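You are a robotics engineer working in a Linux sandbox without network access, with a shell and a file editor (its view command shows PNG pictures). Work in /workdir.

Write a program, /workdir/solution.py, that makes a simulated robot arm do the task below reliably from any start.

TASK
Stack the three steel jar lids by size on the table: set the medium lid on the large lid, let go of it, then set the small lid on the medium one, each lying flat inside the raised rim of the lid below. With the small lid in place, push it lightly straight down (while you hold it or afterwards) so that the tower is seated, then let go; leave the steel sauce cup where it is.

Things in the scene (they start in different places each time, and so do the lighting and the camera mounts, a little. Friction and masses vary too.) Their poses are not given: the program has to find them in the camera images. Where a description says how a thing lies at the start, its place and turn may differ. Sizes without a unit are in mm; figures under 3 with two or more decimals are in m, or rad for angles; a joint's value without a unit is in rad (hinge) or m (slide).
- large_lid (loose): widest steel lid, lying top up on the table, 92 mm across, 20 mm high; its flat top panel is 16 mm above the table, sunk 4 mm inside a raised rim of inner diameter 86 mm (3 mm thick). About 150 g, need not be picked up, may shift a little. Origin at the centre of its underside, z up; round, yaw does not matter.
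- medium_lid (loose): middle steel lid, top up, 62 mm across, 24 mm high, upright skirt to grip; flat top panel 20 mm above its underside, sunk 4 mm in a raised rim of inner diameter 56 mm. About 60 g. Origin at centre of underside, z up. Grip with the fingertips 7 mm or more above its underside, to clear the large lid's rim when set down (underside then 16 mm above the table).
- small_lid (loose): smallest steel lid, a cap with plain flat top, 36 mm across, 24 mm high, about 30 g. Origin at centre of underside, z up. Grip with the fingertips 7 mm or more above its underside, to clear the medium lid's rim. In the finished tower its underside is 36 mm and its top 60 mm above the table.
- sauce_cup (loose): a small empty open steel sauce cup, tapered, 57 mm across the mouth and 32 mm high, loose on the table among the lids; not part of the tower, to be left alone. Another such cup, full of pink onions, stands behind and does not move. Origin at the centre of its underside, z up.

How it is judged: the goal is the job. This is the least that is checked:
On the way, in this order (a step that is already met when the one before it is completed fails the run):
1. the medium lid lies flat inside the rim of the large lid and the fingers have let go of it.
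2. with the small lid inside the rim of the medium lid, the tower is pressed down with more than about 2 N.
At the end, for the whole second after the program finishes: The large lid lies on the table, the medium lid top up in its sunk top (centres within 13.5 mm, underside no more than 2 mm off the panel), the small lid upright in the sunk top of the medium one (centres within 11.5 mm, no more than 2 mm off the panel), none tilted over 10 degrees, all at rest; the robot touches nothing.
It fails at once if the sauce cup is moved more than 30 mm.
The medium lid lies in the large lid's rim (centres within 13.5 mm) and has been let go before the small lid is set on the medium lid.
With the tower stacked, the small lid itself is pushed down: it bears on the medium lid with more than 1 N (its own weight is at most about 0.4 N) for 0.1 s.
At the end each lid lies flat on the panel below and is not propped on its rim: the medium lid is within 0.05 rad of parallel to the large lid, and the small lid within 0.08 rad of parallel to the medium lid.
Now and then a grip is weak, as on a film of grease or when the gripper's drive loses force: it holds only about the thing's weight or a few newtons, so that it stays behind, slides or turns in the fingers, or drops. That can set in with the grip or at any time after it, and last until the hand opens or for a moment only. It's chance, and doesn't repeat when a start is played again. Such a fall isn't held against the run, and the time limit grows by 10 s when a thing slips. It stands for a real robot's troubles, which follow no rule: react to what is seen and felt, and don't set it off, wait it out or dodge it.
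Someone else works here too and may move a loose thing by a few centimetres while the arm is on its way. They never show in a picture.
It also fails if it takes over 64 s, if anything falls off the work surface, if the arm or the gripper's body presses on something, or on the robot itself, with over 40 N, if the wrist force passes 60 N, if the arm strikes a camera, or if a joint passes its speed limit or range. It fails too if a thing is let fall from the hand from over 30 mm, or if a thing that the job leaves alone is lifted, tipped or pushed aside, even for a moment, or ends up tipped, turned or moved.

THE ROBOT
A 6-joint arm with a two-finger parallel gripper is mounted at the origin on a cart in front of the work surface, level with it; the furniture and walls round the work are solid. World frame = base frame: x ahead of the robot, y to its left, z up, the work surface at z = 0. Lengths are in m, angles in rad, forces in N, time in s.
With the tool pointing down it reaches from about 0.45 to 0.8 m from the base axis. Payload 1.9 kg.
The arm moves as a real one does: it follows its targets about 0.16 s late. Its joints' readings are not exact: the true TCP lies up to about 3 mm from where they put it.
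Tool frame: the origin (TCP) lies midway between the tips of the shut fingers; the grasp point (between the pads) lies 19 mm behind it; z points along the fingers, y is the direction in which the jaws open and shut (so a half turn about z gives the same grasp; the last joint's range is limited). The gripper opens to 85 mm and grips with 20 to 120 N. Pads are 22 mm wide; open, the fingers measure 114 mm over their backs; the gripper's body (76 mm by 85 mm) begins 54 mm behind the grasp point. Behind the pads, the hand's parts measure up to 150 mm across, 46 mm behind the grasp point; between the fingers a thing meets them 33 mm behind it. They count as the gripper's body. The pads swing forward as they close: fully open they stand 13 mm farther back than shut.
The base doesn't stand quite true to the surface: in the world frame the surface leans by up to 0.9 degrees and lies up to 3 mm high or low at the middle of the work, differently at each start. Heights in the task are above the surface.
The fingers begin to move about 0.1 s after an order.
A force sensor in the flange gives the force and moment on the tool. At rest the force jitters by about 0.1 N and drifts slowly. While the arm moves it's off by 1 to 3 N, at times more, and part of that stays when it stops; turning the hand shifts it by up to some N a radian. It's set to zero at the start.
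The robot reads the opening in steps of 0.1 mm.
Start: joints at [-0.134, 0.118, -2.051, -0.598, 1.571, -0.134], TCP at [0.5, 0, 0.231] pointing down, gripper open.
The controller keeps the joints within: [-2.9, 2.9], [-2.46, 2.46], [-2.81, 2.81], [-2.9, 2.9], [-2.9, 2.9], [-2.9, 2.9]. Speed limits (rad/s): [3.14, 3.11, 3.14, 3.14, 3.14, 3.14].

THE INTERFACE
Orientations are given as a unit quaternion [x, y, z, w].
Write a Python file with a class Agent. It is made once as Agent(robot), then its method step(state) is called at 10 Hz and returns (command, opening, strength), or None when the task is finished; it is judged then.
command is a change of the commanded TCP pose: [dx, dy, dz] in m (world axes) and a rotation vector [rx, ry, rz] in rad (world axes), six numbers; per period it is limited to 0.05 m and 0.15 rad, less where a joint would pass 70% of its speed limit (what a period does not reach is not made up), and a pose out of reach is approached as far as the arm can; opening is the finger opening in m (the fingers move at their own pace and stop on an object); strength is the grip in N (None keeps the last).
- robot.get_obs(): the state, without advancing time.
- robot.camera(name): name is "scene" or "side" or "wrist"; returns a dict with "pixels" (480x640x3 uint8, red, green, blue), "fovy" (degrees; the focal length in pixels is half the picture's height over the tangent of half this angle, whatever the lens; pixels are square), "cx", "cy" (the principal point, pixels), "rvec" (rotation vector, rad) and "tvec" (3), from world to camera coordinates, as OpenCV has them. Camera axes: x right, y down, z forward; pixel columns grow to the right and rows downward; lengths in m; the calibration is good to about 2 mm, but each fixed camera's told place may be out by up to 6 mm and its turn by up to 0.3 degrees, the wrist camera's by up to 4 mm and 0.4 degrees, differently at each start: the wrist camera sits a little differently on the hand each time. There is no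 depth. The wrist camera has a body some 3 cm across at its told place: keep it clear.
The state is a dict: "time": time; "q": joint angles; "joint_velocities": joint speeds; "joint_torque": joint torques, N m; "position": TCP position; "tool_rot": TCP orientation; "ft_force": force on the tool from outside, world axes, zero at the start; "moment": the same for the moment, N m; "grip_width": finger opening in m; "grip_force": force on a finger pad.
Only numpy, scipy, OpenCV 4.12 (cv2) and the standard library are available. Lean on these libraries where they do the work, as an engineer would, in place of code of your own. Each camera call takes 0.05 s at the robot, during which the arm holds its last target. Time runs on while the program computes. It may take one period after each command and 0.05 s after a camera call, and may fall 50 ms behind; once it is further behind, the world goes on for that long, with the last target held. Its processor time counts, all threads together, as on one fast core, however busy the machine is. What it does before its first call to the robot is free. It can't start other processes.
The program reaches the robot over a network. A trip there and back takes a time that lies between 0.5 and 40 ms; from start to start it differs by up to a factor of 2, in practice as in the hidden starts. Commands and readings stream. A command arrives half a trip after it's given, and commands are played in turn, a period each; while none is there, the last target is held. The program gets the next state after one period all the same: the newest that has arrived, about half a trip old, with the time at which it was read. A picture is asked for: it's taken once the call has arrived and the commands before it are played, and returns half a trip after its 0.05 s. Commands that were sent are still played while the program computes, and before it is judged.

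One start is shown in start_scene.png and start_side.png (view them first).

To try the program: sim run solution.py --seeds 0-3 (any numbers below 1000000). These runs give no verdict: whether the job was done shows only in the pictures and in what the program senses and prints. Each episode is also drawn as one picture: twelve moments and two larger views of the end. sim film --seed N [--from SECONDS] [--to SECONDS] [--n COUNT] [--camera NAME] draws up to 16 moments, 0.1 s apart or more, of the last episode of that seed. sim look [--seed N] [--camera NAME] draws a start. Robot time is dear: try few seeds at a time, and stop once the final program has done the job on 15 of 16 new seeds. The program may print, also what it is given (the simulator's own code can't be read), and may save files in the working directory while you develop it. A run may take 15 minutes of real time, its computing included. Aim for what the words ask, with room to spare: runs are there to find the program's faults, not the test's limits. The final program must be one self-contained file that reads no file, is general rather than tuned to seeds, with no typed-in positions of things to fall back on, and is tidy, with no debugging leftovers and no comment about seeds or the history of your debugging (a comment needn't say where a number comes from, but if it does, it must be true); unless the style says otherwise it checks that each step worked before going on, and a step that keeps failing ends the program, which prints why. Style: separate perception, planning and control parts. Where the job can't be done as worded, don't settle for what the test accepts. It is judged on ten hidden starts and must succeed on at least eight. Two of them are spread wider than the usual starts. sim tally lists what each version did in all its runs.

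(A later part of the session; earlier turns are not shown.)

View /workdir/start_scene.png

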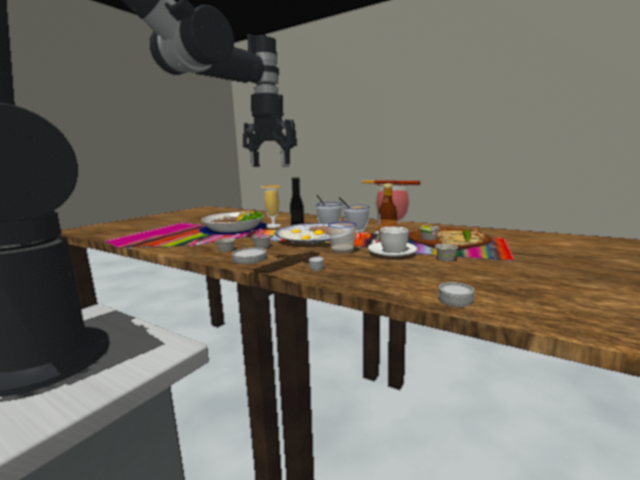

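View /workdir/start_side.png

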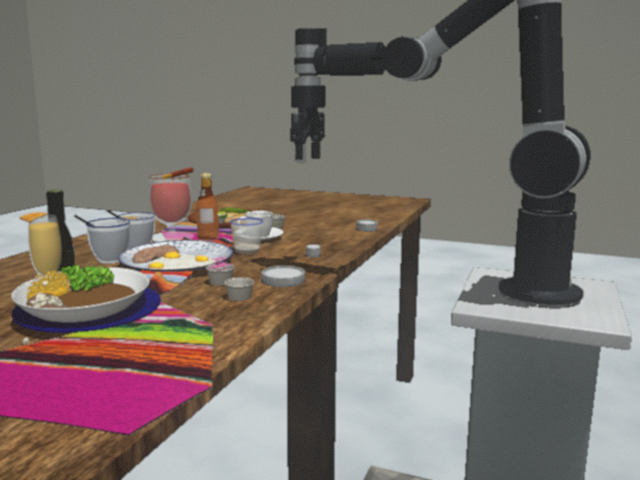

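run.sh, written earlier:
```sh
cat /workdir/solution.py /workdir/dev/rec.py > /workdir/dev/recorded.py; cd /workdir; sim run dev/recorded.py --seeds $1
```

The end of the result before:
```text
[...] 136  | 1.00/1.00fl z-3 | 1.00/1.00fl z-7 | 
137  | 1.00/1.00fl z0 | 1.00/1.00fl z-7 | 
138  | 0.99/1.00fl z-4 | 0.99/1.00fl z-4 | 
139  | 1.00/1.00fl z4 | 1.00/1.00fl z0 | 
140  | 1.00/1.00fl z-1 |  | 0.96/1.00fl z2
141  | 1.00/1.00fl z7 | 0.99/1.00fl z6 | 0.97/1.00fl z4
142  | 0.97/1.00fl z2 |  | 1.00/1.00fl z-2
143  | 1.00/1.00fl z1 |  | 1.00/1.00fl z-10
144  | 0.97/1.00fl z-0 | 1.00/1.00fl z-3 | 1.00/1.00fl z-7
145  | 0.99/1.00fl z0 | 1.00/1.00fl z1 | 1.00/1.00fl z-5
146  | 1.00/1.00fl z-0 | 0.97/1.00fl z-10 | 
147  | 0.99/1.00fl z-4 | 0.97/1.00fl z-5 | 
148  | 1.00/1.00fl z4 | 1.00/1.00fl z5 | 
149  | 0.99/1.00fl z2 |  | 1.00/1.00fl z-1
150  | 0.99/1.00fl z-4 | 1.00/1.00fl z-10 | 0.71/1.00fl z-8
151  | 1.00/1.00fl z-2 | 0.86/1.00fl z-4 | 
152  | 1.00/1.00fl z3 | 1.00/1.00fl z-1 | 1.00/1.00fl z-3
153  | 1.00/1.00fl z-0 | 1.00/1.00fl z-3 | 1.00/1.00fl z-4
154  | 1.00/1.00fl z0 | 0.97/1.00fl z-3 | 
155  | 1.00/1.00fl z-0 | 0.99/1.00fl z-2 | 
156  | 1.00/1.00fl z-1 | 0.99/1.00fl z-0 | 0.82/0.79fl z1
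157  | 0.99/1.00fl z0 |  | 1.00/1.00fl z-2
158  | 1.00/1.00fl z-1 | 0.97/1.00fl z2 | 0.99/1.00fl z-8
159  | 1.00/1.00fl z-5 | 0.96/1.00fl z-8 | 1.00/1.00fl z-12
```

```bash
cd /workdir; sed -i 's/0.08, height_doubt=0.008/0.08, height_doubt=0.025/' solution.py; sh dev/run.sh 0-1 | tee o.txt; python3 dev/show.py $(grep -o 'rec [0-9]*' o.txt | cut -c5- | head -1) 8 99 1
```

View /workdir/m0.png

```text
seed 0: ran (39.38 s, 3.01 s of it while the program computed)
  peaks (forces smoothed over 0.04 s; joint_speed as a share of its limit): {'wrist_N': 8.55, 'joint_speed': 0.34}
  printed:
    rec 388923
     12.5 s  the medium lid is seated, 0.7 mm off centre
     14.4 s  setback: the small lid is not where it was
     22.0 s  setback: the small lid is not where it was
     29.6 s  setback: the small lid is not where it was
     37.2 s  setback: the small lid is not where it was
     38.1 s  giving up: could not stack the small lid (the small lid is not where it was)
seed 1: ran (29.46 s, 1.32 s of it while the program computed)
  peaks (forces smoothed over 0.04 s; joint_speed as a share of its limit): {'wrist_N': 8.31, 'joint_speed': 0.37}
  printed:
    rec 203443
     13.3 s  the medium lid is seated, 1.1 mm off centre
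     23.4 s  the small lid is seated, 1.8 mm off centre
     27.1 s  pressed with 8.3 N
     28.1 s  the small lid is seated, 2.0 mm off centre
     28.1 s  done: the tower is stacked and pressed
seed 0 drawn, picture: /workdir/pics/film_7_0.png
seed 1 drawn, picture: /workdir/pics/film_7_1.png
2 run
8.00 [577.5 -71.3  66.3] [588.8  -9.   66.8] [-3.1 -0.7 -0.6] w59.8 f43
8.10 [580.8 -47.3  66.7] [592.3  11.4  66.9] [-2.3 -0.1 -0.4] w59.8 f43
8.20 [585.7 -23.5  68.5] [594.8  25.5  67. ] [-3.2  0.5 -0.2] w59.8 f43
8.30 [589.4  -2.   68.9] [595.7  30.7  67.1] [-1.6 -0.1 -0.7] w59.8 f43
8.40 [592.2  14.8  68.9] [595.7  30.7  67.1] [-2.4  0.3  0.1] w59.8 f43
8.50 [594.3  24.6  68.5] [595.7  30.7  67.1] [-2.   0.7 -0.7] w59.8 f43
8.60 [595.1  28.5  68. ] [595.7  30.7  67.1] [-2.2 -0.2 -0.9] w59.8 f43
PIC 8.7 [595.4  29.5  67.7] medium lid
      medium lid steel [595.9  28.2  60.4] [595.5  27.9  60.3] 0.97 0.77
      sauce cup  [693.5 -65.3   4.8] [696.5 -70.3  -1.6] 0.97 0.54
      sauce cup  [615.5  39.7   4.8] [616.9  40.7  25.1] 0.55 0.58
      sauce cup  [699.5  53.2   4.8] [700.6  52.9   6.6] 0.43 0.71
      sauce cup  [708.5  29.2   4.8] [708.5  33.   16.5] 0.57 0.68
      large lid  [597.5  27.7   4.8] [595.8  26.8   2.8] 0.97 0.53
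8.70 [595.4  29.5  67.7] [595.7  30.5  63.3] [-2.4 -0.3 -0.6] w59.8 f43
8.97 [595.7  30.2  67.1] [595.8  30.   54.4] [-2.6 -0.7  0.1] w59.8 f43
9.07 [595.2  30.3  64. ] [595.8  29.4  43.8] [-2.9 -0.5 -0.2] w59.8 f43
9.17 [596.3  30.2  58.5] [595.9  28.9  34.9] [-2.  0. -0.] w59.8 f43
9.27 [596.8  30.2  49.7] [595.9  28.7  31.2] [-1.7  0.1 -0.1] w59.8 f43
9.37 [596.8  30.2  40.6] [595.9  28.7  31.2] [-2.   0.2 -0.9] w59.8 f43
9.47 [596.6  30.2  34.7] [595.9  28.7  31.2] [-2.1 -0.3 -0.6] w59.8 f43
9.57 [596.4  30.2  32.6] [595.9  28.7  31.2] [-2.1 -0.  -0.4] w59.8 f43
9.67 [596.5  30.2  32.4] [595.9  28.7  31.2] [-2.6 -0.2 -0.2] w59.8 f43
9.77 [596.5  30.2  32.4] [595.9  28.7  31.2] [-2.6  0.  -0.2] w59.8 f43
9.87 [596.4  29.6  32.2] [595.9  28.7  30.6] [-2.4 -0.  -0.5] w59.8 f43
9.97 [596.3  29.2  31.9] [595.9  28.7  30. ] [-2.7 -0.1 -0.4] w59.8 f43
10.07 [596.3  28.8  31.5] [595.9  28.7  29.4] [-2.3  0.1 -0.2] w59.8 f43
10.17 [596.2  28.7  30.9] [595.9  28.7  28.8] [-2.4  0.5 -0.2] w59.8 f43
10.27 [596.2  28.7  30.2] [595.9  28.7  28.2] [-2.3  0.2 -0.5] w59.8 f43
10.37 [596.1  28.6  29.6] [595.9  28.7  27.6] [-2.4 -0.  -0.2] w59.8 f43
10.47 [596.1  28.6  28.9] [595.9  28.7  27. ] [-1.9  0.5 -0.2] w59.8 f43
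10.57 [596.1  28.6  28.3] [595.9  28.7  26.4] [-2.4  0.  -0.3] w59.8 f43
10.67 [596.   28.6  27.7] [595.9  28.7  25.8] [-1.9  0.1  0. ] w59.8 f43
10.77 [596.   28.6  27.1] [595.9  28.7  25.2] [-2.5  0.2  0.1] w59.8 f43
10.87 [596.   28.6  26.4] [595.9  28.7  24.6] [-2.4  0.2 -0.1] w59.8 f43
10.97 [595.9  28.6  25.8] [595.9  28.7  24. ] [-2.2  0.4 -0.3] w59.8 f43
11.07 [596.   28.6  25.4] [595.9  28.7  25. ] [-2.8  0.4  3.2] w59.8 f43
11.17 [596.3  28.6  25.4] [595.9  28.7  25. ] [-3.6  0.2  5.4] w59.8 f43
11.27 [596.3  28.6  25.4] [595.9  28.7  25. ] [-3.3  0.2  5.2] w59.8 f43
11.37 [596.2  28.6  25.3] [595.9  28.7  25. ] [-2.4  0.1  0.6] w72.6 f0
11.47 [596.2  28.6  25.3] [595.9  28.7  25. ] [-2.5  0.2  0. ] w76.0 f0
11.57 [596.2  28.6  25.3] [595.9  28.5  30.4] [-2.3  0.3  0.2] w76.0 f0
11.67 [596.   28.6  25.1] [595.9  28.2  43.8] [-2.3 -0.2  0.3] w76.0 f0
11.77 [594.9  28.7  26.8] [595.9  27.7  61.4] [-2.4 -0.3 -1.1] w76.0 f0
11.87 [595.2  28.4  37. ] [595.8  27.3  78.9] [-3.3 -0.2 -1. ] w76.0 f0
11.97 [595.3  28.   52.2] [595.8  27.   92.4] [-2.  -0.1 -1. ] w76.0 f0
12.07 [594.7  27.6  68.1] [595.8  26.8  97.8] [-1.9 -0.1 -0.6] w76.0 f0
12.17 [595.1  27.2  82.9] [595.8  26.8  97.8] [-2.4 -0.1 -0.7] w76.0 f0
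12.27 [595.6  27.   92.6] [595.8  26.8  97.8] [-2.8  0.4 -0. ] w76.0 f0
12.37 [595.7  26.9  96.1] [595.8  26.8  97.8] [-2.2  0.4 -0.1] w76.0 f0
PIC 12.5 [595.4  26.8  96.6] None
      large lid  [597.3  28.3   2.8] [595.9  27.1   2.6] 0.99 1.00
      medium lid steel [596.9  27.1  18.6] [596.5  27.5  17.6] 0.90 1.00
      small lid steel [605.5  41.5  37.6] [606.4  41.7  38.3] 0.49 1.00
12.47 [595.4  26.8  96.6] [594.1  20.5  97.8] [-2.4  0.5 -0.3] w76.0 f0
12.70 [595.7  26.2  97.6] [589.5   3.5  97.8] [-2.2  0.4 -0.5] w76.0 f0
12.80 [595.8  21.5  98.9] [582.7 -21.6  97.7] [-1.9  1.6  0. ] w63.3 f0
12.90 [592.2   9.2  98.7] [574.4 -52.1  97.7] [-2.   1.4 -0.5] w62.0 f0
13.00 [586.4 -11.4  98.3] [565.4 -85.3  97.7] [-1.3  0.2  0.2] w62.0 f0
13.10 [579.4 -38.1  98.3] [ 556.4 -118.5   97.7] [-1.   2.1 -0.6] w62.0 f0
13.20 [571.3 -68.9  98.4] [ 548.1 -149.    97.6] [-1.5  0.8  0.7] w62.0 f0
13.30 [ 562.6 -101.1   98.3] [ 541.3 -174.1   97.6] [ 0.3  0.4 -0.9] w62.0 f0
13.40 [ 554.1 -132.    98.3] [ 536.7 -191.2   97.6] [-0.3  0.3 -0.3] w62.0 f0
13.50 [ 546.5 -159.1   98.3] [ 535.  -197.5   97.6] [-0.8  0.4 -0.3] w62.0 f0
13.60 [ 540.2 -179.4   98.3] [ 535.  -197.5   93. ] [-0.5 -0.1 -0.9] w62.0 f0
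13.70 [ 536.4 -191.    98.5] [ 535.  -197.5   83. ] [-0.3 -0.4 -0.1] w62.0 f0
13.80 [ 536.3 -195.7   97.1] [ 535.  -197.5   73. ] [-0.5 -0.4  1.2] w62.0 f0
13.90 [ 537.2 -197.3   90.4] [ 535.  -197.5   68.4] [-0.6 -0.3  1. ] w62.0 f0
14.00 [ 536.5 -197.2   80. ] [ 535.  -197.5   68.4] [-0.   0.6  0.8] w62.0 f0
14.10 [ 535.3 -196.8   72.1] [ 535.  -197.5   68.4] [-0.4  0.4  0.6] w62.0 f0
14.20 [ 535.2 -197.    69.5] [ 535.  -197.5   68.4] [0.  0.2 0.1] w62.0 f0
PIC 14.3 [ 535.5 -197.3   69.5] None
      sauce cup  [ 544.  -182.5   18.4] [ 543.4 -182.6   16.2] 0.53 0.89
      sauce cup  [ 595.  -191.5   18.4] [ 594.5 -190.8   22.2] 0.44 1.00
      sauce cup  [ 619.  -191.5   18.4] [ 619.  -190.    20.8] 0.39 1.00
      small lid  [ 539.5 -197.5   18.4] [ 536.5 -198.3   15.8] 0.36 1.00
14.30 [ 535.5 -197.3   69.5] [ 535.  -197.5   68.4] [-0.1  0.3  0.4] w62.0 f0
14.56 [ 535.4 -197.5   69.3] [ 535.  -197.5   68.4] [-0.1 -0.1  0.4] w62.0 f0
14.66 [ 535.3 -197.5   69.1] [ 535.  -197.5   68.4] [-0.4  0.1  0.3] w74.6 f0
14.76 [ 535.3 -197.5   69. ] [ 535.  -197.5   68.4] [-0.   0.   0.1] w76.0 f0
14.86 [ 535.2 -197.5   68.9] [ 535.  -197.5   74.1] [-0.2 -0.   0.2] w76.0 f0
14.96 [ 535.2 -197.5   69. ] [ 535.  -197.5   86.7] [-0.1  0.2  0.2] w76.0 f0
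15.06 [ 534.3 -197.1   70.5] [ 535.  -197.5   99.3] [-0.2  0.3 -0.4] w76.0 f0
15.16 [ 532.8 -196.3   78.3] [ 535.  -197.5  105. ] [-0.9  0.6 -1.2] w76.0 f0
15.26 [ 533.7 -196.8   90.6] [ 534.6 -197.5  111.3] [-0.4  0.  -0.4] w76.0 f0
15.36 [ 534.5 -197.2  100.4] [ 533.4 -197.7  128.4] [ 0.2 -0.4 -0.6] w76.0 f0
15.46 [ 534.1 -197.1  108. ] [ 531.7 -198.   153.6] [ 0.3  0.8 -0.4] w84.9 f0
15.56 [ 532.9 -197.1  120.2] [ 529.7 -198.4  184.2] [ 0.1 -0.8 -1.2] w85.0 f0
15.66 [ 531.7 -197.4  140.4] [ 527.5 -198.7  217.5] [ 1.5 -0.6 -1.8] w85.0 f0
15.76 [ 530.6 -198.   167.4] [ 525.3 -199.1  250.8] [ 1.4  0.2 -1.2] w85.0 f0
15.86 [ 529.2 -198.7  198.6] [ 523.2 -199.5  281.4] [ 0.8  0.7 -1.3] w85.0 f0
15.96 [ 527.6 -199.3  231.3] [ 521.6 -199.7  306.6] [ 0.4  0.6 -1. ] w85.0 f0
16.06 [ 525.8 -199.8  262.9] [ 520.4 -199.9  323.7] [ 1.1 -0.4  0.2] w85.0 f0
16.16 [ 524.  -200.1  290.6] [ 520. -200.  330.] [-0.   0.   0.4] w85.0 f0
16.26 [ 522.5 -200.3  311.7] [ 520. -200.  330.] [ 0.1 -0.3  0. ] w85.0 f0
16.36 [ 521.4 -200.2  323.8] [ 520. -200.  330.] [ 0.3 -0.5  0.2] w85.0 f0
16.46 [ 520.6 -200.   327.9] [ 520. -200.  330.] [ 0.1 -0.1  0.1] w85.0 f0
16.56 [ 520.1 -199.9  328.6] [ 520. -200.  330.] [ 0.1  0.1 -0.6] w85.0 f0
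PIC 16.7 [ 520.  -199.9  329. ] None
16.66 [ 520.  -199.9  329. ] [ 520. -193.  330.] [ 0.1  0.2 -0.4] w85.0 f0
16.81 [ 520.  -199.9  329.9] [ 520.  -173.9  330. ] [-0.   0.4 -0.7] w85.0 f0
16.91 [ 520.3 -197.2  332. ] [ 520.  -145.2  330. ] [ 0.5 -1.6 -0.1] w85.0 f0
17.01 [ 520.1 -183.   331.7] [ 520.  -109.8  330. ] [ 0.2 -2.3  0.5] w85.0 f0
17.11 [ 519.6 -158.8  330.5] [520.  -70.4 330. ] [-0.1 -0.5  1.6] w85.0 f0
17.21 [ 520.2 -127.9  330.7] [520.  -29.6 330. ] [ 0.2 -1.3 -0.6] w85.0 f0
17.31 [520.6 -91.8 331. ] [520.    9.8 330. ] [-1.5 -0.7 -0.3] w85.0 f0
17.41 [520.9 -52.9 331.1] [520.   45.2 330. ] [-0.3 -0.4 -1.1] w85.0 f0
17.51 [521.1 -13.9 331.2] [520.   73.9 330. ] [ 0.   0.6 -1.5] w85.0 f0
17.61 [520.6  22.5 331.2] [520.  93. 330.] [ 0.6  1.6 -0.5] w85.0 f0
17.71 [518.8  53.8 331. ] [520. 100. 330.] [-1.8  0.4 -0.3] w85.0 f0
17.81 [518.4  77.2 331.2] [520. 100. 330.] [-0.1  0.4  0.1] w85.0 f0
17.91 [518.3  90.8 331.1] [520. 100. 330.] [-0.   1.1 -0.2] w85.0 f0
18.01 [518.8  96.3 330.8] [520. 100. 330.] [-0.2  0.3  0. ] w85.0 f0
PIC 18.1 [519.4  98.1 330.6] None
      large lid  [596.8  26.8   0. ] [596.   27.6   6.5] 0.96 1.00
      small lid  [ 533.8 -198.2    0. ] [ 535.1 -197.5   18.5] 0.97 1.00
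      sauce cup  [521.8 178.3   0. ] [522.3 168.3  11. ] 0.76 1.00
      sauce cup  [695.8 -85.7   0. ] [690.1 -91.6  25. ] 0.83 1.00
      sauce cup  [596.8  31.3   0. ] [597.5  28.2   7.6] 0.71 1.00
      sauce cup  [526.3 161.8   0. ] [525.8 166.9  -6.7] 0.40 1.00
      large lid  [596.2  27.9   0. ] [595.9  29.1   5.2] 0.99 1.00
      medium lid  [633.7 168.9   0. ] [634.3 169.4   3.9] 0.83 1.00
      medium lid  [521.2 173.4   0. ] [517.6 175.6 -13. ] 0.72 1.00
      small lid  [ 533.2 -198.6    0. ] [ 532.9 -197.     2.4] 0.90 1.00
      sauce cup  [521.2 173.4   0. ] [523.7 171.1  15.4] 0.99 1.00
      sauce cup  [696.7 -74.1   0. ] [690.8 -64.6  21.1] 0.93 1.00
      sauce cup  [627.7 170.4   0. ] [631.7 172.7 -21.6] 0.56 1.00
      sauce cup  [638.2 170.4   0. ] [639.2 171.3 -15.6] 0.49 1.00
18.11 [519.4  98.1 330.6] [521.8  98.3 324.6] [-0.1  0.   0. ] w85.0 f0
18.82 [520.8 100.  330.6] [526.6  93.8 310. ] [-0.5  0.4  0. ] w85.0 f0
18.92 [523.6 100.1 329.5] [533.9  87.1 288.1] [0.1 0.3 1.3] w85.0 f0
19.02 [527.   98.3 318.9] [542.8  78.7 261. ] [-0.4 -0.2  0.5] w85.0 f0
19.12 [532.9  93.3 300.9] [552.8  69.4 230.7] [-1.3  0.   1.9] w85.0 f0
19.22 [541.2  86.1 277.3] [563.1  59.7 199.5] [-1.3  0.7  2.2] w85.0 f0
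19.32 [550.6  77.7 249.4] [573.1  50.4 169.3] [-0.7 -0.4  0.2] w85.0 f0
19.42 [560.5  68.5 219.3] [582.   42.  142.2] [-0.3  0.3 -0.2] w85.0 f0
19.52 [570.3  59.2 188.9] [589.3  35.3 120.3] [-0.  -0.2  0.9] w85.0 f0
19.62 [579.1  50.5 160.4] [594.1  30.8 105.6] [ 0.2  0.5 -0.5] w85.0 f0
19.72 [586.2  43.  135.5] [595.9  29.1 100.2] [-0.8 -0.2 -0. ] w85.0 f0
19.82 [589.8  37.5 115.4] [595.9  29.1 100.2] [-0.5 -0.6 -0.1] w85.0 f0
19.92 [591.9  34.3 104.1] [595.9  29.1 100.2] [-0.1 -0.4 -0.4] w85.0 f0
20.02 [594.2  32.2 101.5] [595.9  29.1 100.2] [-0.3  0.5 -0.5] w85.0 f0
PIC 20.1 [595.7  30.9 101.9] None
      large lid  [597.4  29.1   5.2] [595.5  27.7   2.7] 1.00 1.00
      medium lid steel [596.5  28.7  18.7] [596.   28.3  17.7] 0.88 1.00
      medium lid steel [620.5  42.7  18.7] [621.   43.4  19.9] 0.39 1.00
      small lid steel [611.   36.3  37.7] [612.   36.8  37.8] 0.49 1.00
20.12 [595.7  30.9 101.9] [594.2  22.8 100.2] [-0.3  0.4  0.2] w85.0 f0
20.36 [596.3  28.8 101.6] [589.6   5.5 100. ] [-0.6  0.6 -0.3] w85.0 f0
20.46 [596.7  23.9 101.9] [582.8 -19.9  99.7] [0.2 1.5 0.4] w72.8 f0
20.56 [592.6  11.3  99.5] [574.5 -50.7  99.3] [ 0.4  1.6 -0.5] w62.1 f0
20.66 [586.5  -9.4  98.7] [565.5 -84.2  99. ] [ 0.5  0.7 -0.9] w62.0 f0
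20.76 [579.7 -36.6  98.8] [ 556.5 -117.8   98.6] [-0.8  0.9 -1.7] w62.0 f0
20.86 [571.6 -67.7  98.5] [ 548.2 -148.6   98.2] [0.4 0.1 0.2] w62.0 f0
20.96 [ 562.9 -100.2   98.2] [ 541.4 -174.    98. ] [ 0.4 -0.2  0.2] w62.0 f0
21.06 [ 554.4 -131.4   97.8] [ 536.8 -191.2   97.8] [-0.2 -0.7 -0.1] w62.0 f0
21.16 [ 546.8 -158.8   97.6] [ 535.1 -197.5   97.7] [ 0.6 -0.2  0.3] w62.0 f0
21.26 [ 540.5 -179.4   97.7] [ 535.1 -197.5   93.1] [ 0.9 -0.5  0.2] w62.0 f0
21.36 [ 536.6 -191.    97.8] [ 535.1 -197.5   83.1] [-0.3 -0.1  1. ] w62.0 f0
21.46 [ 536.2 -195.7   96.2] [ 535.1 -197.5   73. ] [-0.5  0.6  0.3] w62.0 f0
21.56 [ 537.2 -197.3   89.8] [ 535.1 -197.5   68.5] [-0.3  0.4  0.2] w62.0 f0
21.66 [ 536.6 -197.3   79.9] [ 535.1 -197.5   68.5] [-0.2  0.9 -0.3] w62.0 f0
21.76 [ 535.4 -196.9   72.1] [ 535.1 -197.5   68.5] [0.2 0.9 0.2] w62.0 f0
21.86 [ 535.3 -197.    69.6] [ 535.1 -197.5   68.5] [ 0.1 -0.   0.4] w62.0 f0
PIC 22.0 [ 535.6 -197.4   69.6] None
      sauce cup  [ 544.1 -182.5   18.5] [ 543.8 -182.3   17.1] 0.50 0.89
      sauce cup  [ 613.1 -148.    18.5] [ 613.4 -147.5   18.8] 0.42 1.00
      sauce cup  [ 595.1 -191.5   18.5] [ 594.7 -191.3   21.6] 0.42 1.00
      small lid  [ 539.6 -197.5   18.5] [ 536.6 -198.3   15.9] 0.39 1.00
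21.96 [ 535.6 -197.4   69.6] [ 535.1 -197.5   68.5] [0.2 0.6 0.4] w62.0 f0
22.18 [ 535.5 -197.6   69.4] [ 535.1 -197.5   68.5] [-0.1  0.4  0.2] w62.0 f0
22.28 [ 535.4 -197.6   69.2] [ 535.1 -197.5   68.5] [-0.1  0.3  0.4] w74.6 f0
22.38 [ 535.4 -197.6   69.1] [ 535.1 -197.5   68.5] [-0.1  0.3  0.3] w76.0 f0
22.48 [ 535.3 -197.6   69.1] [ 535.1 -197.5   74.2] [-0.1  0.2  0.4] w76.0 f0
22.58 [ 535.3 -197.6   69.1] [ 535.1 -197.5   86.7] [0.  0.4 0.3] w76.0 f0
22.68 [ 534.4 -197.1   70.6] [ 535.1 -197.5   99.3] [-0.  -0.1 -0.6] w76.0 f0
22.78 [ 532.9 -196.4   78.3] [ 535.1 -197.5  105. ] [-0.4 -0.  -1.5] w76.0 f0
22.88 [ 533.8 -196.8   90.7] [ 534.6 -197.6  111.3] [0.3 0.9 0. ] w76.0 f0
22.98 [ 534.5 -197.2  100.3] [ 533.5 -197.8  128.4] [-1.1  0.3 -0.5] w76.0 f0
23.08 [ 534.2 -197.1  108. ] [ 531.8 -198.1  153.6] [-0.5  0.3 -0.5] w84.9 f0
23.18 [ 532.9 -197.1  120.1] [ 529.8 -198.4  184.2] [-1.1  0.6 -1.8] w85.0 f0
23.28 [ 531.8 -197.5  140.4] [ 527.5 -198.8  217.5] [-0.6 -0.4 -1. ] w85.0 f0
23.38 [ 530.6 -198.1  167.4] [ 525.3 -199.1  250.8] [-0.1 -0.  -0.6] w85.0 f0
23.48 [ 529.3 -198.7  198.6] [ 523.3 -199.5  281.4] [ 0.2  0.4 -0.5] w85.0 f0
23.58 [ 527.6 -199.3  231.3] [ 521.6 -199.7  306.6] [1.4 0.8 0. ] w85.0 f0
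23.68 [ 525.8 -199.8  262.9] [ 520.4 -199.9  323.7] [-2.8  0.3  0.2] w85.0 f0
23.78 [ 524.  -200.1  290.6] [ 520. -200.  330.] [1.3 1.1 1.3] w85.0 f0
23.88 [ 522.5 -200.3  311.6] [ 520. -200.  330.] [0.2 0.2 0.3] w85.0 f0
23.98 [ 521.4 -200.3  323.9] [ 520. -200.  330.] [ 0.2 -0.1  0.7] w85.0 f0
24.08 [ 520.6 -200.1  327.9] [ 520. -200.  330.] [ 0.1  0.1 -0.4] w85.0 f0
24.18 [ 520.1 -199.9  328.5] [ 520. -200.  330.] [ 0.1  0.1 -0.3] w85.0 f0
PIC 24.3 [ 520.  -199.9  329. ] None
24.28 [ 520.  -199.9  329. ] [ 520. -193.  330.] [ 0.5  0.3 -0.3] w85.0 f0
24.44 [ 520.  -199.9  330. ] [ 520.  -173.9  330. ] [-0.1 -0.2 -0.3] w85.0 f0
24.54 [ 520.3 -197.2  332.1] [ 520.  -145.2  330. ] [-0.1 -1.4  0.7] w85.0 f0
24.64 [ 520.1 -183.   331.7] [ 520.  -109.8  330. ] [-0.1 -0.5  0.2] w85.0 f0
24.74 [ 519.6 -158.8  330.5] [520.  -70.4 330. ] [-1.3 -1.9 -0.3] w85.0 f0
24.84 [ 520.2 -127.9  330.8] [520.  -29.6 330. ] [ 1.5 -0.5 -0.8] w85.0 f0
24.94 [520.6 -91.8 331. ] [520.    9.8 330. ] [-0.   0.3 -0.8] w85.0 f0
25.04 [520.9 -52.9 331.1] [520.   45.2 330. ] [ 0.  -0.7 -1.3] w85.0 f0
25.14 [521.1 -13.9 331.2] [520.   73.9 330. ] [-0.6 -1.1  0.6] w85.0 f0
25.24 [520.6  22.5 331.2] [520.  93. 330.] [ 1.3 -1.9  0.7] w85.0 f0
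25.34 [518.8  53.9 331. ] [520. 100. 330.] [-1.7  0.   0. ] w85.0 f0
25.44 [518.4  77.2 331.2] [520. 100. 330.] [-0.3  0.9 -0.6] w85.0 f0
25.54 [518.3  90.8 331.2] [520. 100. 330.] [ 0.2  0.3 -0.3] w85.0 f0
25.64 [518.8  96.3 330.8] [520. 100. 330.] [-0.3  0.4 -0.2] w85.0 f0
PIC 25.7 [519.4  98.1 330.5] None
      large lid  [596.8  26.8   0. ] [596.   27.7   6.4] 0.96 1.00
      small lid  [ 533.8 -198.2    0. ] [ 535.  -197.5   18.1] 0.99 1.00
      sauce cup  [521.8 178.3   0. ] [522.3 168.3  11. ] 0.78 1.00
      sauce cup  [695.8 -85.7   0. ] [690.1 -91.6  25. ] 0.85 1.00
      sauce cup  [596.8  31.3   0. ] [597.4  27.8   8.5] 0.71 1.00
      sauce cup  [526.3 161.8   0. ] [525.3 168.8  -8.6] 0.49 1.00
      large lid  [596.2  27.9   0. ] [595.9  29.1   5.3] 0.99 1.00
      medium lid  [633.7 168.9   0. ] [634.4 169.5   3.7] 0.83 1.00
      medium lid  [521.2 173.4   0. ] [517.6 175.6 -12.8] 0.71 1.00
      small lid  [ 533.2 -198.6    0. ] [ 533.1 -196.2    3.6] 0.90 1.00
      sauce cup  [521.2 173.4   0. ] [523.7 171.2  15.1] 0.99 1.00
      sauce cup  [696.7 -74.1   0. ] [690.8 -64.7  21. ] 0.92 1.00
      sauce cup  [638.2 170.4   0. ] [639.  171.4 -14.7] 0.51 1.00
      sauce cup  [627.7 170.4   0. ] [631.7 173.6 -25. ] 0.47 1.00
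25.74 [519.4  98.1 330.5] [521.8  98.3 324.7] [-0.1  0.1  0.5] w85.0 f0
26.43 [520.8  99.9 330.6] [526.6  93.8 310. ] [-0.4 -0.6 -0. ] w85.0 f0
26.52 [523.6 100.1 329.5] [533.9  87.1 288.1] [-0.4  0.8  1. ] w85.0 f0
26.62 [527.   98.3 318.9] [542.8  78.7 261. ] [-1.3  1.   1.3] w85.0 f0
26.73 [533.   93.3 300.9] [552.8  69.4 230.8] [-1.  -0.2  1.1] w85.0 f0
26.82 [541.1  86.2 277.3] [563.1  59.7 199.5] [-2.1 -0.1  0.3] w85.0 f0
26.93 [550.6  77.7 249.4] [573.1  50.4 169.3] [-0.7  1.4  0.5] w85.0 f0
27.02 [560.5  68.5 219.3] [582.   42.  142.2] [ 0.  -0.6  0.3] w85.0 f0
27.12 [570.3  59.2 188.9] [589.3  35.3 120.3] [ 0.4  0.6 -0.2] w85.0 f0
27.23 [579.1  50.6 160.4] [594.1  30.8 105.7] [-0.1 -0.1  0. ] w85.0 f0
27.32 [586.2  43.1 135.6] [595.9  29.1 100.3] [ 0.8  1.2 -0.5] w85.0 f0
27.43 [589.8  37.6 115.6] [595.9  29.1 100.3] [-0.4  0.  -0.4] w85.0 f0
27.52 [591.9  34.3 104.1] [595.9  29.1 100.3] [ 0.3  0.5 -0.4] w85.0 f0
27.62 [594.3  32.2 101.6] [595.9  29.1 100.3] [-0.3  0.3  0.2] w85.0 f0
PIC 27.7 [595.7  30.9 102. ] None
      large lid  [597.4  29.1   5.3] [595.5  27.6   2.6] 1.00 1.00
      medium lid steel [596.5  28.6  18.6] [596.   28.3  17.7] 0.92 1.00
      small lid steel [612.   36.3  37.7] [612.1  36.8  37.9] 0.46 1.00
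27.73 [595.7  30.9 102. ] [594.2  22.8 100.2] [-0.5  0.4 -0.1] w85.0 f0
27.96 [596.3  28.8 101.7] [589.6   5.5 100. ] [-0.4  0.6 -0.3] w85.0 f0
28.06 [596.7  23.9 102. ] [582.7 -19.8  99.7] [0.9 1.  1. ] w72.8 f0
28.16 [592.6  11.3  99.5] [574.5 -50.7  99.4] [ 1.   1.4 -0.7] w62.1 f0
28.26 [586.5  -9.4  98.7] [565.5 -84.2  99. ] [-1.4  1.2 -0.4] w62.0 f0
28.36 [579.7 -36.6  98.8] [ 556.5 -117.7   98.6] [-0.6  1.4  0.7] w62.0 f0
28.46 [571.6 -67.6  98.5] [ 548.2 -148.6   98.2] [-1.4 -0.4 -0.2] w62.0 f0
28.56 [ 562.9 -100.1   98.2] [ 541.4 -173.9   97.9] [-0.5 -0.3 -0.8] w62.0 f0
28.66 [ 554.4 -131.4   97.8] [ 536.7 -191.2   97.7] [ 0.  -0.2  1. ] w62.0 f0
28.76 [ 546.8 -158.8   97.7] [ 535.  -197.5   97.6] [-0.4 -0.1  0.2] w62.0 f0
28.86 [ 540.4 -179.3   97.7] [ 535.  -197.5   93. ] [-0.6 -0.8  0.4] w62.0 f0
28.96 [ 536.6 -191.    97.8] [ 535.  -197.5   82.9] [-0.2  0.3  0.6] w62.0 f0
29.06 [ 536.2 -195.7   96.2] [ 535.  -197.5   72.7] [-0.2  0.6  1.1] w62.0 f0
29.16 [ 537.2 -197.3   89.7] [ 535.  -197.5   68.1] [ 1.  -0.5  1.2] w62.0 f0
29.26 [ 536.6 -197.3   79.6] [ 535.  -197.5   68.1] [-0.4  0.   0.3] w62.0 f0
29.36 [ 535.4 -196.9   71.8] [ 535.  -197.5   68.1] [-0.3 -0.1  0.1] w62.0 f0
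29.46 [ 535.2 -197.    69.2] [ 535.  -197.5   68.1] [-0.2  0.4  0. ] w62.0 f0
PIC 29.6 [ 535.6 -197.4   69.2] None
      sauce cup  [ 544.  -182.5   18.1] [ 543.  -182.    13.7] 0.48 0.89
      sauce cup  [ 595.  -191.5   18.1] [ 594.2 -191.3   18.5] 0.40 1.00
      sauce cup  [ 619.  -191.5   18.1] [ 619.2 -189.6   21.3] 0.42 1.00
29.56 [ 535.6 -197.4   69.2] [ 535.  -197.5   68.1] [-0.2  0.4  0.1] w62.0 f0
29.78 [ 535.5 -197.6   69. ] [ 535.  -197.5   68.1] [-0.2  0.6  0.2] w62.0 f0
29.88 [ 535.4 -197.5   68.8] [ 535.  -197.5   68.1] [-0.1  0.4  0.3] w74.6 f0
29.98 [ 535.3 -197.6   68.8] [ 535.  -197.5   68.1] [0.2 0.6 0.3] w76.0 f0
30.08 [ 535.3 -197.5   68.7] [ 535.  -197.5   73.9] [0.  0.3 0.2] w76.0 f0
30.18 [ 535.3 -197.6   68.7] [ 535.  -197.5   86.5] [-0.   0.3  0.4] w76.0 f0
30.28 [ 534.4 -197.1   70.2] [ 535.  -197.5   99.2] [ 0.6  0.4 -0.6] w76.0 f0
30.38 [ 532.9 -196.3   78.1] [ 535.  -197.5  105. ] [ 0.3  0.8 -1.4] w76.0 f0
30.48 [ 533.7 -196.8   90.5] [ 534.6 -197.6  111.3] [-0.2  0.3  0.2] w76.0 f0
30.58 [ 534.4 -197.2  100.2] [ 533.5 -197.8  128.4] [ 0.3 -0.5 -0.3] w76.0 f0
30.68 [ 534.1 -197.1  107.9] [ 531.8 -198.   153.6] [-0.4 -0.  -0.3] w84.9 f0
30.78 [ 532.9 -197.1  120.1] [ 529.7 -198.4  184.2] [-0.2  1.3 -1.5] w85.0 f0
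30.88 [ 531.7 -197.4  140.3] [ 527.5 -198.8  217.5] [-0.3  0.2 -1.1] w85.0 f0
30.98 [ 530.6 -198.1  167.3] [ 525.3 -199.1  250.8] [-0.1  0.3 -0. ] w85.0 f0
31.08 [ 529.2 -198.7  198.5] [ 523.2 -199.5  281.4] [ 0.4 -0.1 -0. ] w85.0 f0
31.18 [ 527.6 -199.3  231.3] [ 521.6 -199.7  306.6] [-0.2  0.3  0. ] w85.0 f0
31.28 [ 525.8 -199.8  262.8] [ 520.4 -199.9  323.7] [-0.1  2.1 -1. ] w85.0 f0
31.38 [ 524.  -200.1  290.5] [ 520. -200.  330.] [-0.2  0.3 -0.3] w85.0 f0
31.48 [ 522.5 -200.3  311.6] [ 520. -200.  330.] [-0.9  0.   1.7] w85.0 f0
31.58 [ 521.4 -200.3  323.8] [ 520. -200.  330.] [-0.5  0.2  0.3] w85.0 f0
31.68 [ 520.6 -200.1  327.9] [ 520. -200.  330.] [ 0.2  0.4 -0. ] w85.0 f0
31.78 [ 520.1 -199.9  328.5] [ 520. -200.  330.] [ 0.2  0.4 -0.4] w85.0 f0
PIC 31.9 [ 520.  -199.9  329. ] None
31.88 [ 520.  -199.9  329. ] [ 520. -193.  330.] [ 0.2  0.3 -0.4] w85.0 f0
32.04 [ 520.  -199.9  330. ] [ 520.  -173.9  330. ] [ 0.4  0.5 -0.6] w85.0 f0
32.14 [ 520.3 -197.2  332.1] [ 520.  -145.2  330. ] [-0.6 -1.1  0.8] w85.0 f0
32.24 [ 520.1 -183.   331.7] [ 520.  -109.8  330. ] [ 0.  -1.  -0.6] w85.0 f0
32.34 [ 519.6 -158.8  330.5] [520.  -70.4 330. ] [ 0.5 -1.5 -1.2] w85.0 f0
32.44 [ 520.2 -127.9  330.7] [520.  -29.6 330. ] [-0.9 -0.4  1.2] w85.0 f0
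32.54 [520.6 -91.8 331. ] [520.    9.8 330. ] [-0.2 -0.4  1. ] w85.0 f0
32.64 [520.9 -52.9 331.1] [520.   45.2 330. ] [ 0.2 -0.8  0.6] w85.0 f0
32.74 [521.  -13.9 331.2] [520.   73.9 330. ] [0.5 0.6 0.8] w85.0 f0
32.84 [520.6  22.5 331.2] [520.  93. 330.] [ 0.5 -0.6  0.1] w85.0 f0
32.94 [518.8  53.8 331. ] [520. 100. 330.] [-0.3  0.1 -0.8] w85.0 f0
33.04 [518.4  77.2 331.2] [520. 100. 330.] [ 0.1  0.8 -0.5] w85.0 f0
33.14 [518.3  90.8 331.1] [520. 100. 330.] [ 0.9  1.1 -0.7] w85.0 f0
33.24 [518.8  96.3 330.8] [520. 100. 330.] [ 0.5  0.3 -0.3] w85.0 f0
PIC 33.3 [519.4  98.1 330.6] None
      large lid  [596.8  26.8   0. ] [595.9  27.6   6.5] 0.96 1.00
      small lid  [ 533.8 -198.2    0. ] [ 535.1 -197.5   18.3] 0.97 1.00
      sauce cup  [521.8 178.3   0. ] [522.3 168.3  11. ] 0.78 1.00
      sauce cup  [695.8 -85.7   0. ] [690.1 -91.6  25. ] 0.85 1.00
      sauce cup  [596.8  31.3   0. ] [597.4  28.1   7.7] 0.72 1.00
      sauce cup  [526.3 161.8   0. ] [525.9 165.6  -4.7] 0.49 1.00
      large lid  [596.2  27.9   0. ] [595.9  29.1   5.3] 0.99 1.00
      medium lid  [633.7 168.9   0. ] [634.4 169.5   3.4] 0.83 1.00
      medium lid  [521.2 173.4   0. ] [517.8 175.5 -11.9] 0.71 1.00
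      small lid  [ 533.2 -198.6    0. ] [ 533.1 -196.2    3.5] 0.92 1.00
      sauce cup  [521.2 173.4   0. ] [523.7 171.1  15.1] 0.99 1.00
      sauce cup  [696.7 -74.1   0. ] [690.8 -64.6  21. ] 0.92 1.00
      sauce cup  [638.2 170.4   0. ] [638.8 171.3 -13.8] 0.54 1.00
      sauce cup  [627.7 170.4   0. ] [631.8 173.5 -25. ] 0.47 1.00
33.34 [519.4  98.1 330.6] [521.8  98.3 324.6] [ 0.4 -0.1  0.2] w85.0 f0
34.02 [520.8  99.9 330.6] [526.6  93.8 310. ] [-0.6 -0.5  0.4] w85.0 f0
34.12 [523.5 100.1 329.4] [533.9  87.1 288.1] [-0.3  0.2  1.6] w85.0 f0
34.23 [527.   98.3 318.8] [542.8  78.7 261. ] [-0.3  0.   0.9] w85.0 f0
34.33 [532.9  93.3 300.9] [552.8  69.4 230.8] [-0.   0.4 -0.1] w85.0 f0
34.42 [541.2  86.1 277.3] [563.1  59.7 199.5] [-1.2 -0.3  0.5] w85.0 f0
34.52 [550.6  77.7 249.4] [573.1  50.4 169.3] [-0.5  1.7  0.9] w85.0 f0
34.62 [560.5  68.5 219.2] [582.   42.1 142.2] [-1.4  0.2  0.8] w85.0 f0
34.73 [570.3  59.2 188.9] [589.3  35.3 120.3] [0.3 0.1 1.2] w85.0 f0
34.83 [579.1  50.5 160.4] [594.1  30.8 105.6] [-0.1  1.5  0.3] w85.0 f0
34.92 [586.2  43.1 135.6] [595.9  29.1 100.3] [-0.   0.9 -0.3] w85.0 f0
35.02 [589.8  37.6 115.5] [595.9  29.1 100.3] [ 0.2  0.1 -1.6] w85.0 f0
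35.12 [591.9  34.3 104.1] [595.9  29.1 100.3] [ 0.4 -0.3 -0.6] w85.0 f0
35.23 [594.2  32.2 101.5] [595.9  29.1 100.3] [-0.1  0.1  0.2] w85.0 f0
PIC 35.3 [595.7  30.9 101.9] None
      large lid  [597.4  29.1   5.3] [595.5  27.6   2.7] 1.00 1.00
      medium lid steel [596.5  28.6  18.7] [596.   28.3  17.7] 0.91 1.00
      medium lid steel [619.5  42.6  18.7] [620.7  42.7  20.6] 0.37 1.00
      small lid steel [611.   36.3  37.7] [611.8  37.   37.6] 0.46 1.00
35.33 [595.7  30.9 101.9] [594.2  22.8 100.2] [-0.3  0.2  0.4] w85.0 f0
35.55 [596.3  28.9 101.7] [589.6   5.5 100. ] [-0.2  0.4  0.2] w85.0 f0
35.65 [596.8  23.9 102. ] [582.8 -19.8  99.7] [0.6 1.4 0.3] w72.8 f0
35.75 [592.6  11.4  99.6] [574.5 -50.7  99.3] [ 0.4  1.8 -0.6] w62.1 f0
35.85 [586.5  -9.4  98.7] [565.5 -84.2  99. ] [-0.2  2.3 -0.3] w62.0 f0
35.95 [579.7 -36.5  98.8] [ 556.5 -117.7   98.6] [0.4 2.1 0.5] w62.0 f0
36.05 [571.6 -67.6  98.5] [ 548.2 -148.5   98.2] [0.4 1.3 1. ] w62.0 f0
36.15 [ 562.9 -100.1   98.1] [ 541.4 -173.9   97.9] [-1.2  0.4  0.1] w62.0 f0
36.25 [ 554.4 -131.4   97.8] [ 536.8 -191.2   97.7] [-0.6  0.3 -0.5] w62.0 f0
36.35 [ 546.8 -158.8   97.7] [ 535.1 -197.5   97.7] [-1.2 -1.8  0.1] w62.0 f0
36.45 [ 540.5 -179.3   97.7] [ 535.1 -197.5   93.1] [-0.5 -0.9 -0.3] w62.0 f0
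36.55 [ 536.6 -191.    97.8] [ 535.1 -197.5   83. ] [ 0.5 -0.5  0.4] w62.0 f0
36.65 [ 536.2 -195.7   96.2] [ 535.1 -197.5   72.9] [-0.4 -0.   0.2] w62.0 f0
36.75 [ 537.2 -197.3   89.7] [ 535.1 -197.5   68.3] [-0.4  0.2  0.5] w62.0 f0
36.85 [ 536.7 -197.3   79.8] [ 535.1 -197.5   68.3] [-0.5 -0.1  0.6] w62.0 f0
36.95 [ 535.4 -196.9   71.9] [ 535.1 -197.5   68.3] [0.3 0.7 0. ] w62.0 f0
37.05 [ 535.3 -197.    69.4] [ 535.1 -197.5   68.3] [ 0.1 -0.1 -0. ] w62.0 f0
PIC 37.1 [ 535.6 -197.4   69.4] None
      sauce cup  [ 544.1 -182.5   18.3] [ 543.1 -182.3   15.6] 0.52 0.89
      sauce cup  [ 619.1 -191.5   18.3] [ 619.  -188.9   23.1] 0.38 1.00
      sauce cup  [ 595.1 -191.5   18.3] [ 594.8 -191.    22.6] 0.42 1.00
37.15 [ 535.6 -197.4   69.4] [ 535.1 -197.5   68.3] [-0.1  0.   0.6] w62.0 f0
37.38 [ 535.5 -197.6   69.2] [ 535.1 -197.5   68.3] [ 0.1 -0.2  0.5] w62.0 f0
37.48 [ 535.4 -197.5   69. ] [ 535.1 -197.5   68.3] [ 0.  -0.2  0.6] w74.6 f0
37.58 [ 535.4 -197.6   68.9] [ 535.1 -197.5   68.3] [ 0.1 -0.   0.5] w76.0 f0
37.68 [ 535.3 -197.6   68.9] [ 535.1 -197.5   74. ] [ 0.  -0.1  0.4] w76.0 f0
37.78 [ 535.3 -197.6   68.8] [ 535.1 -197.5   86.6] [ 0.1 -0.1  0.4] w76.0 f0
37.88 [ 534.4 -197.1   70.4] [ 535.1 -197.5   99.3] [-0.5 -0.1 -0.1] w76.0 f0
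37.98 [ 532.9 -196.3   78.2] [ 535.1 -197.5  105. ] [ 0.3  0.  -0.8] w76.0 f0
38.08 [ 533.8 -196.8   90.6] [ 535.1 -197.5  105. ] [-0.  -0.1  0.9] w76.0 f0
```

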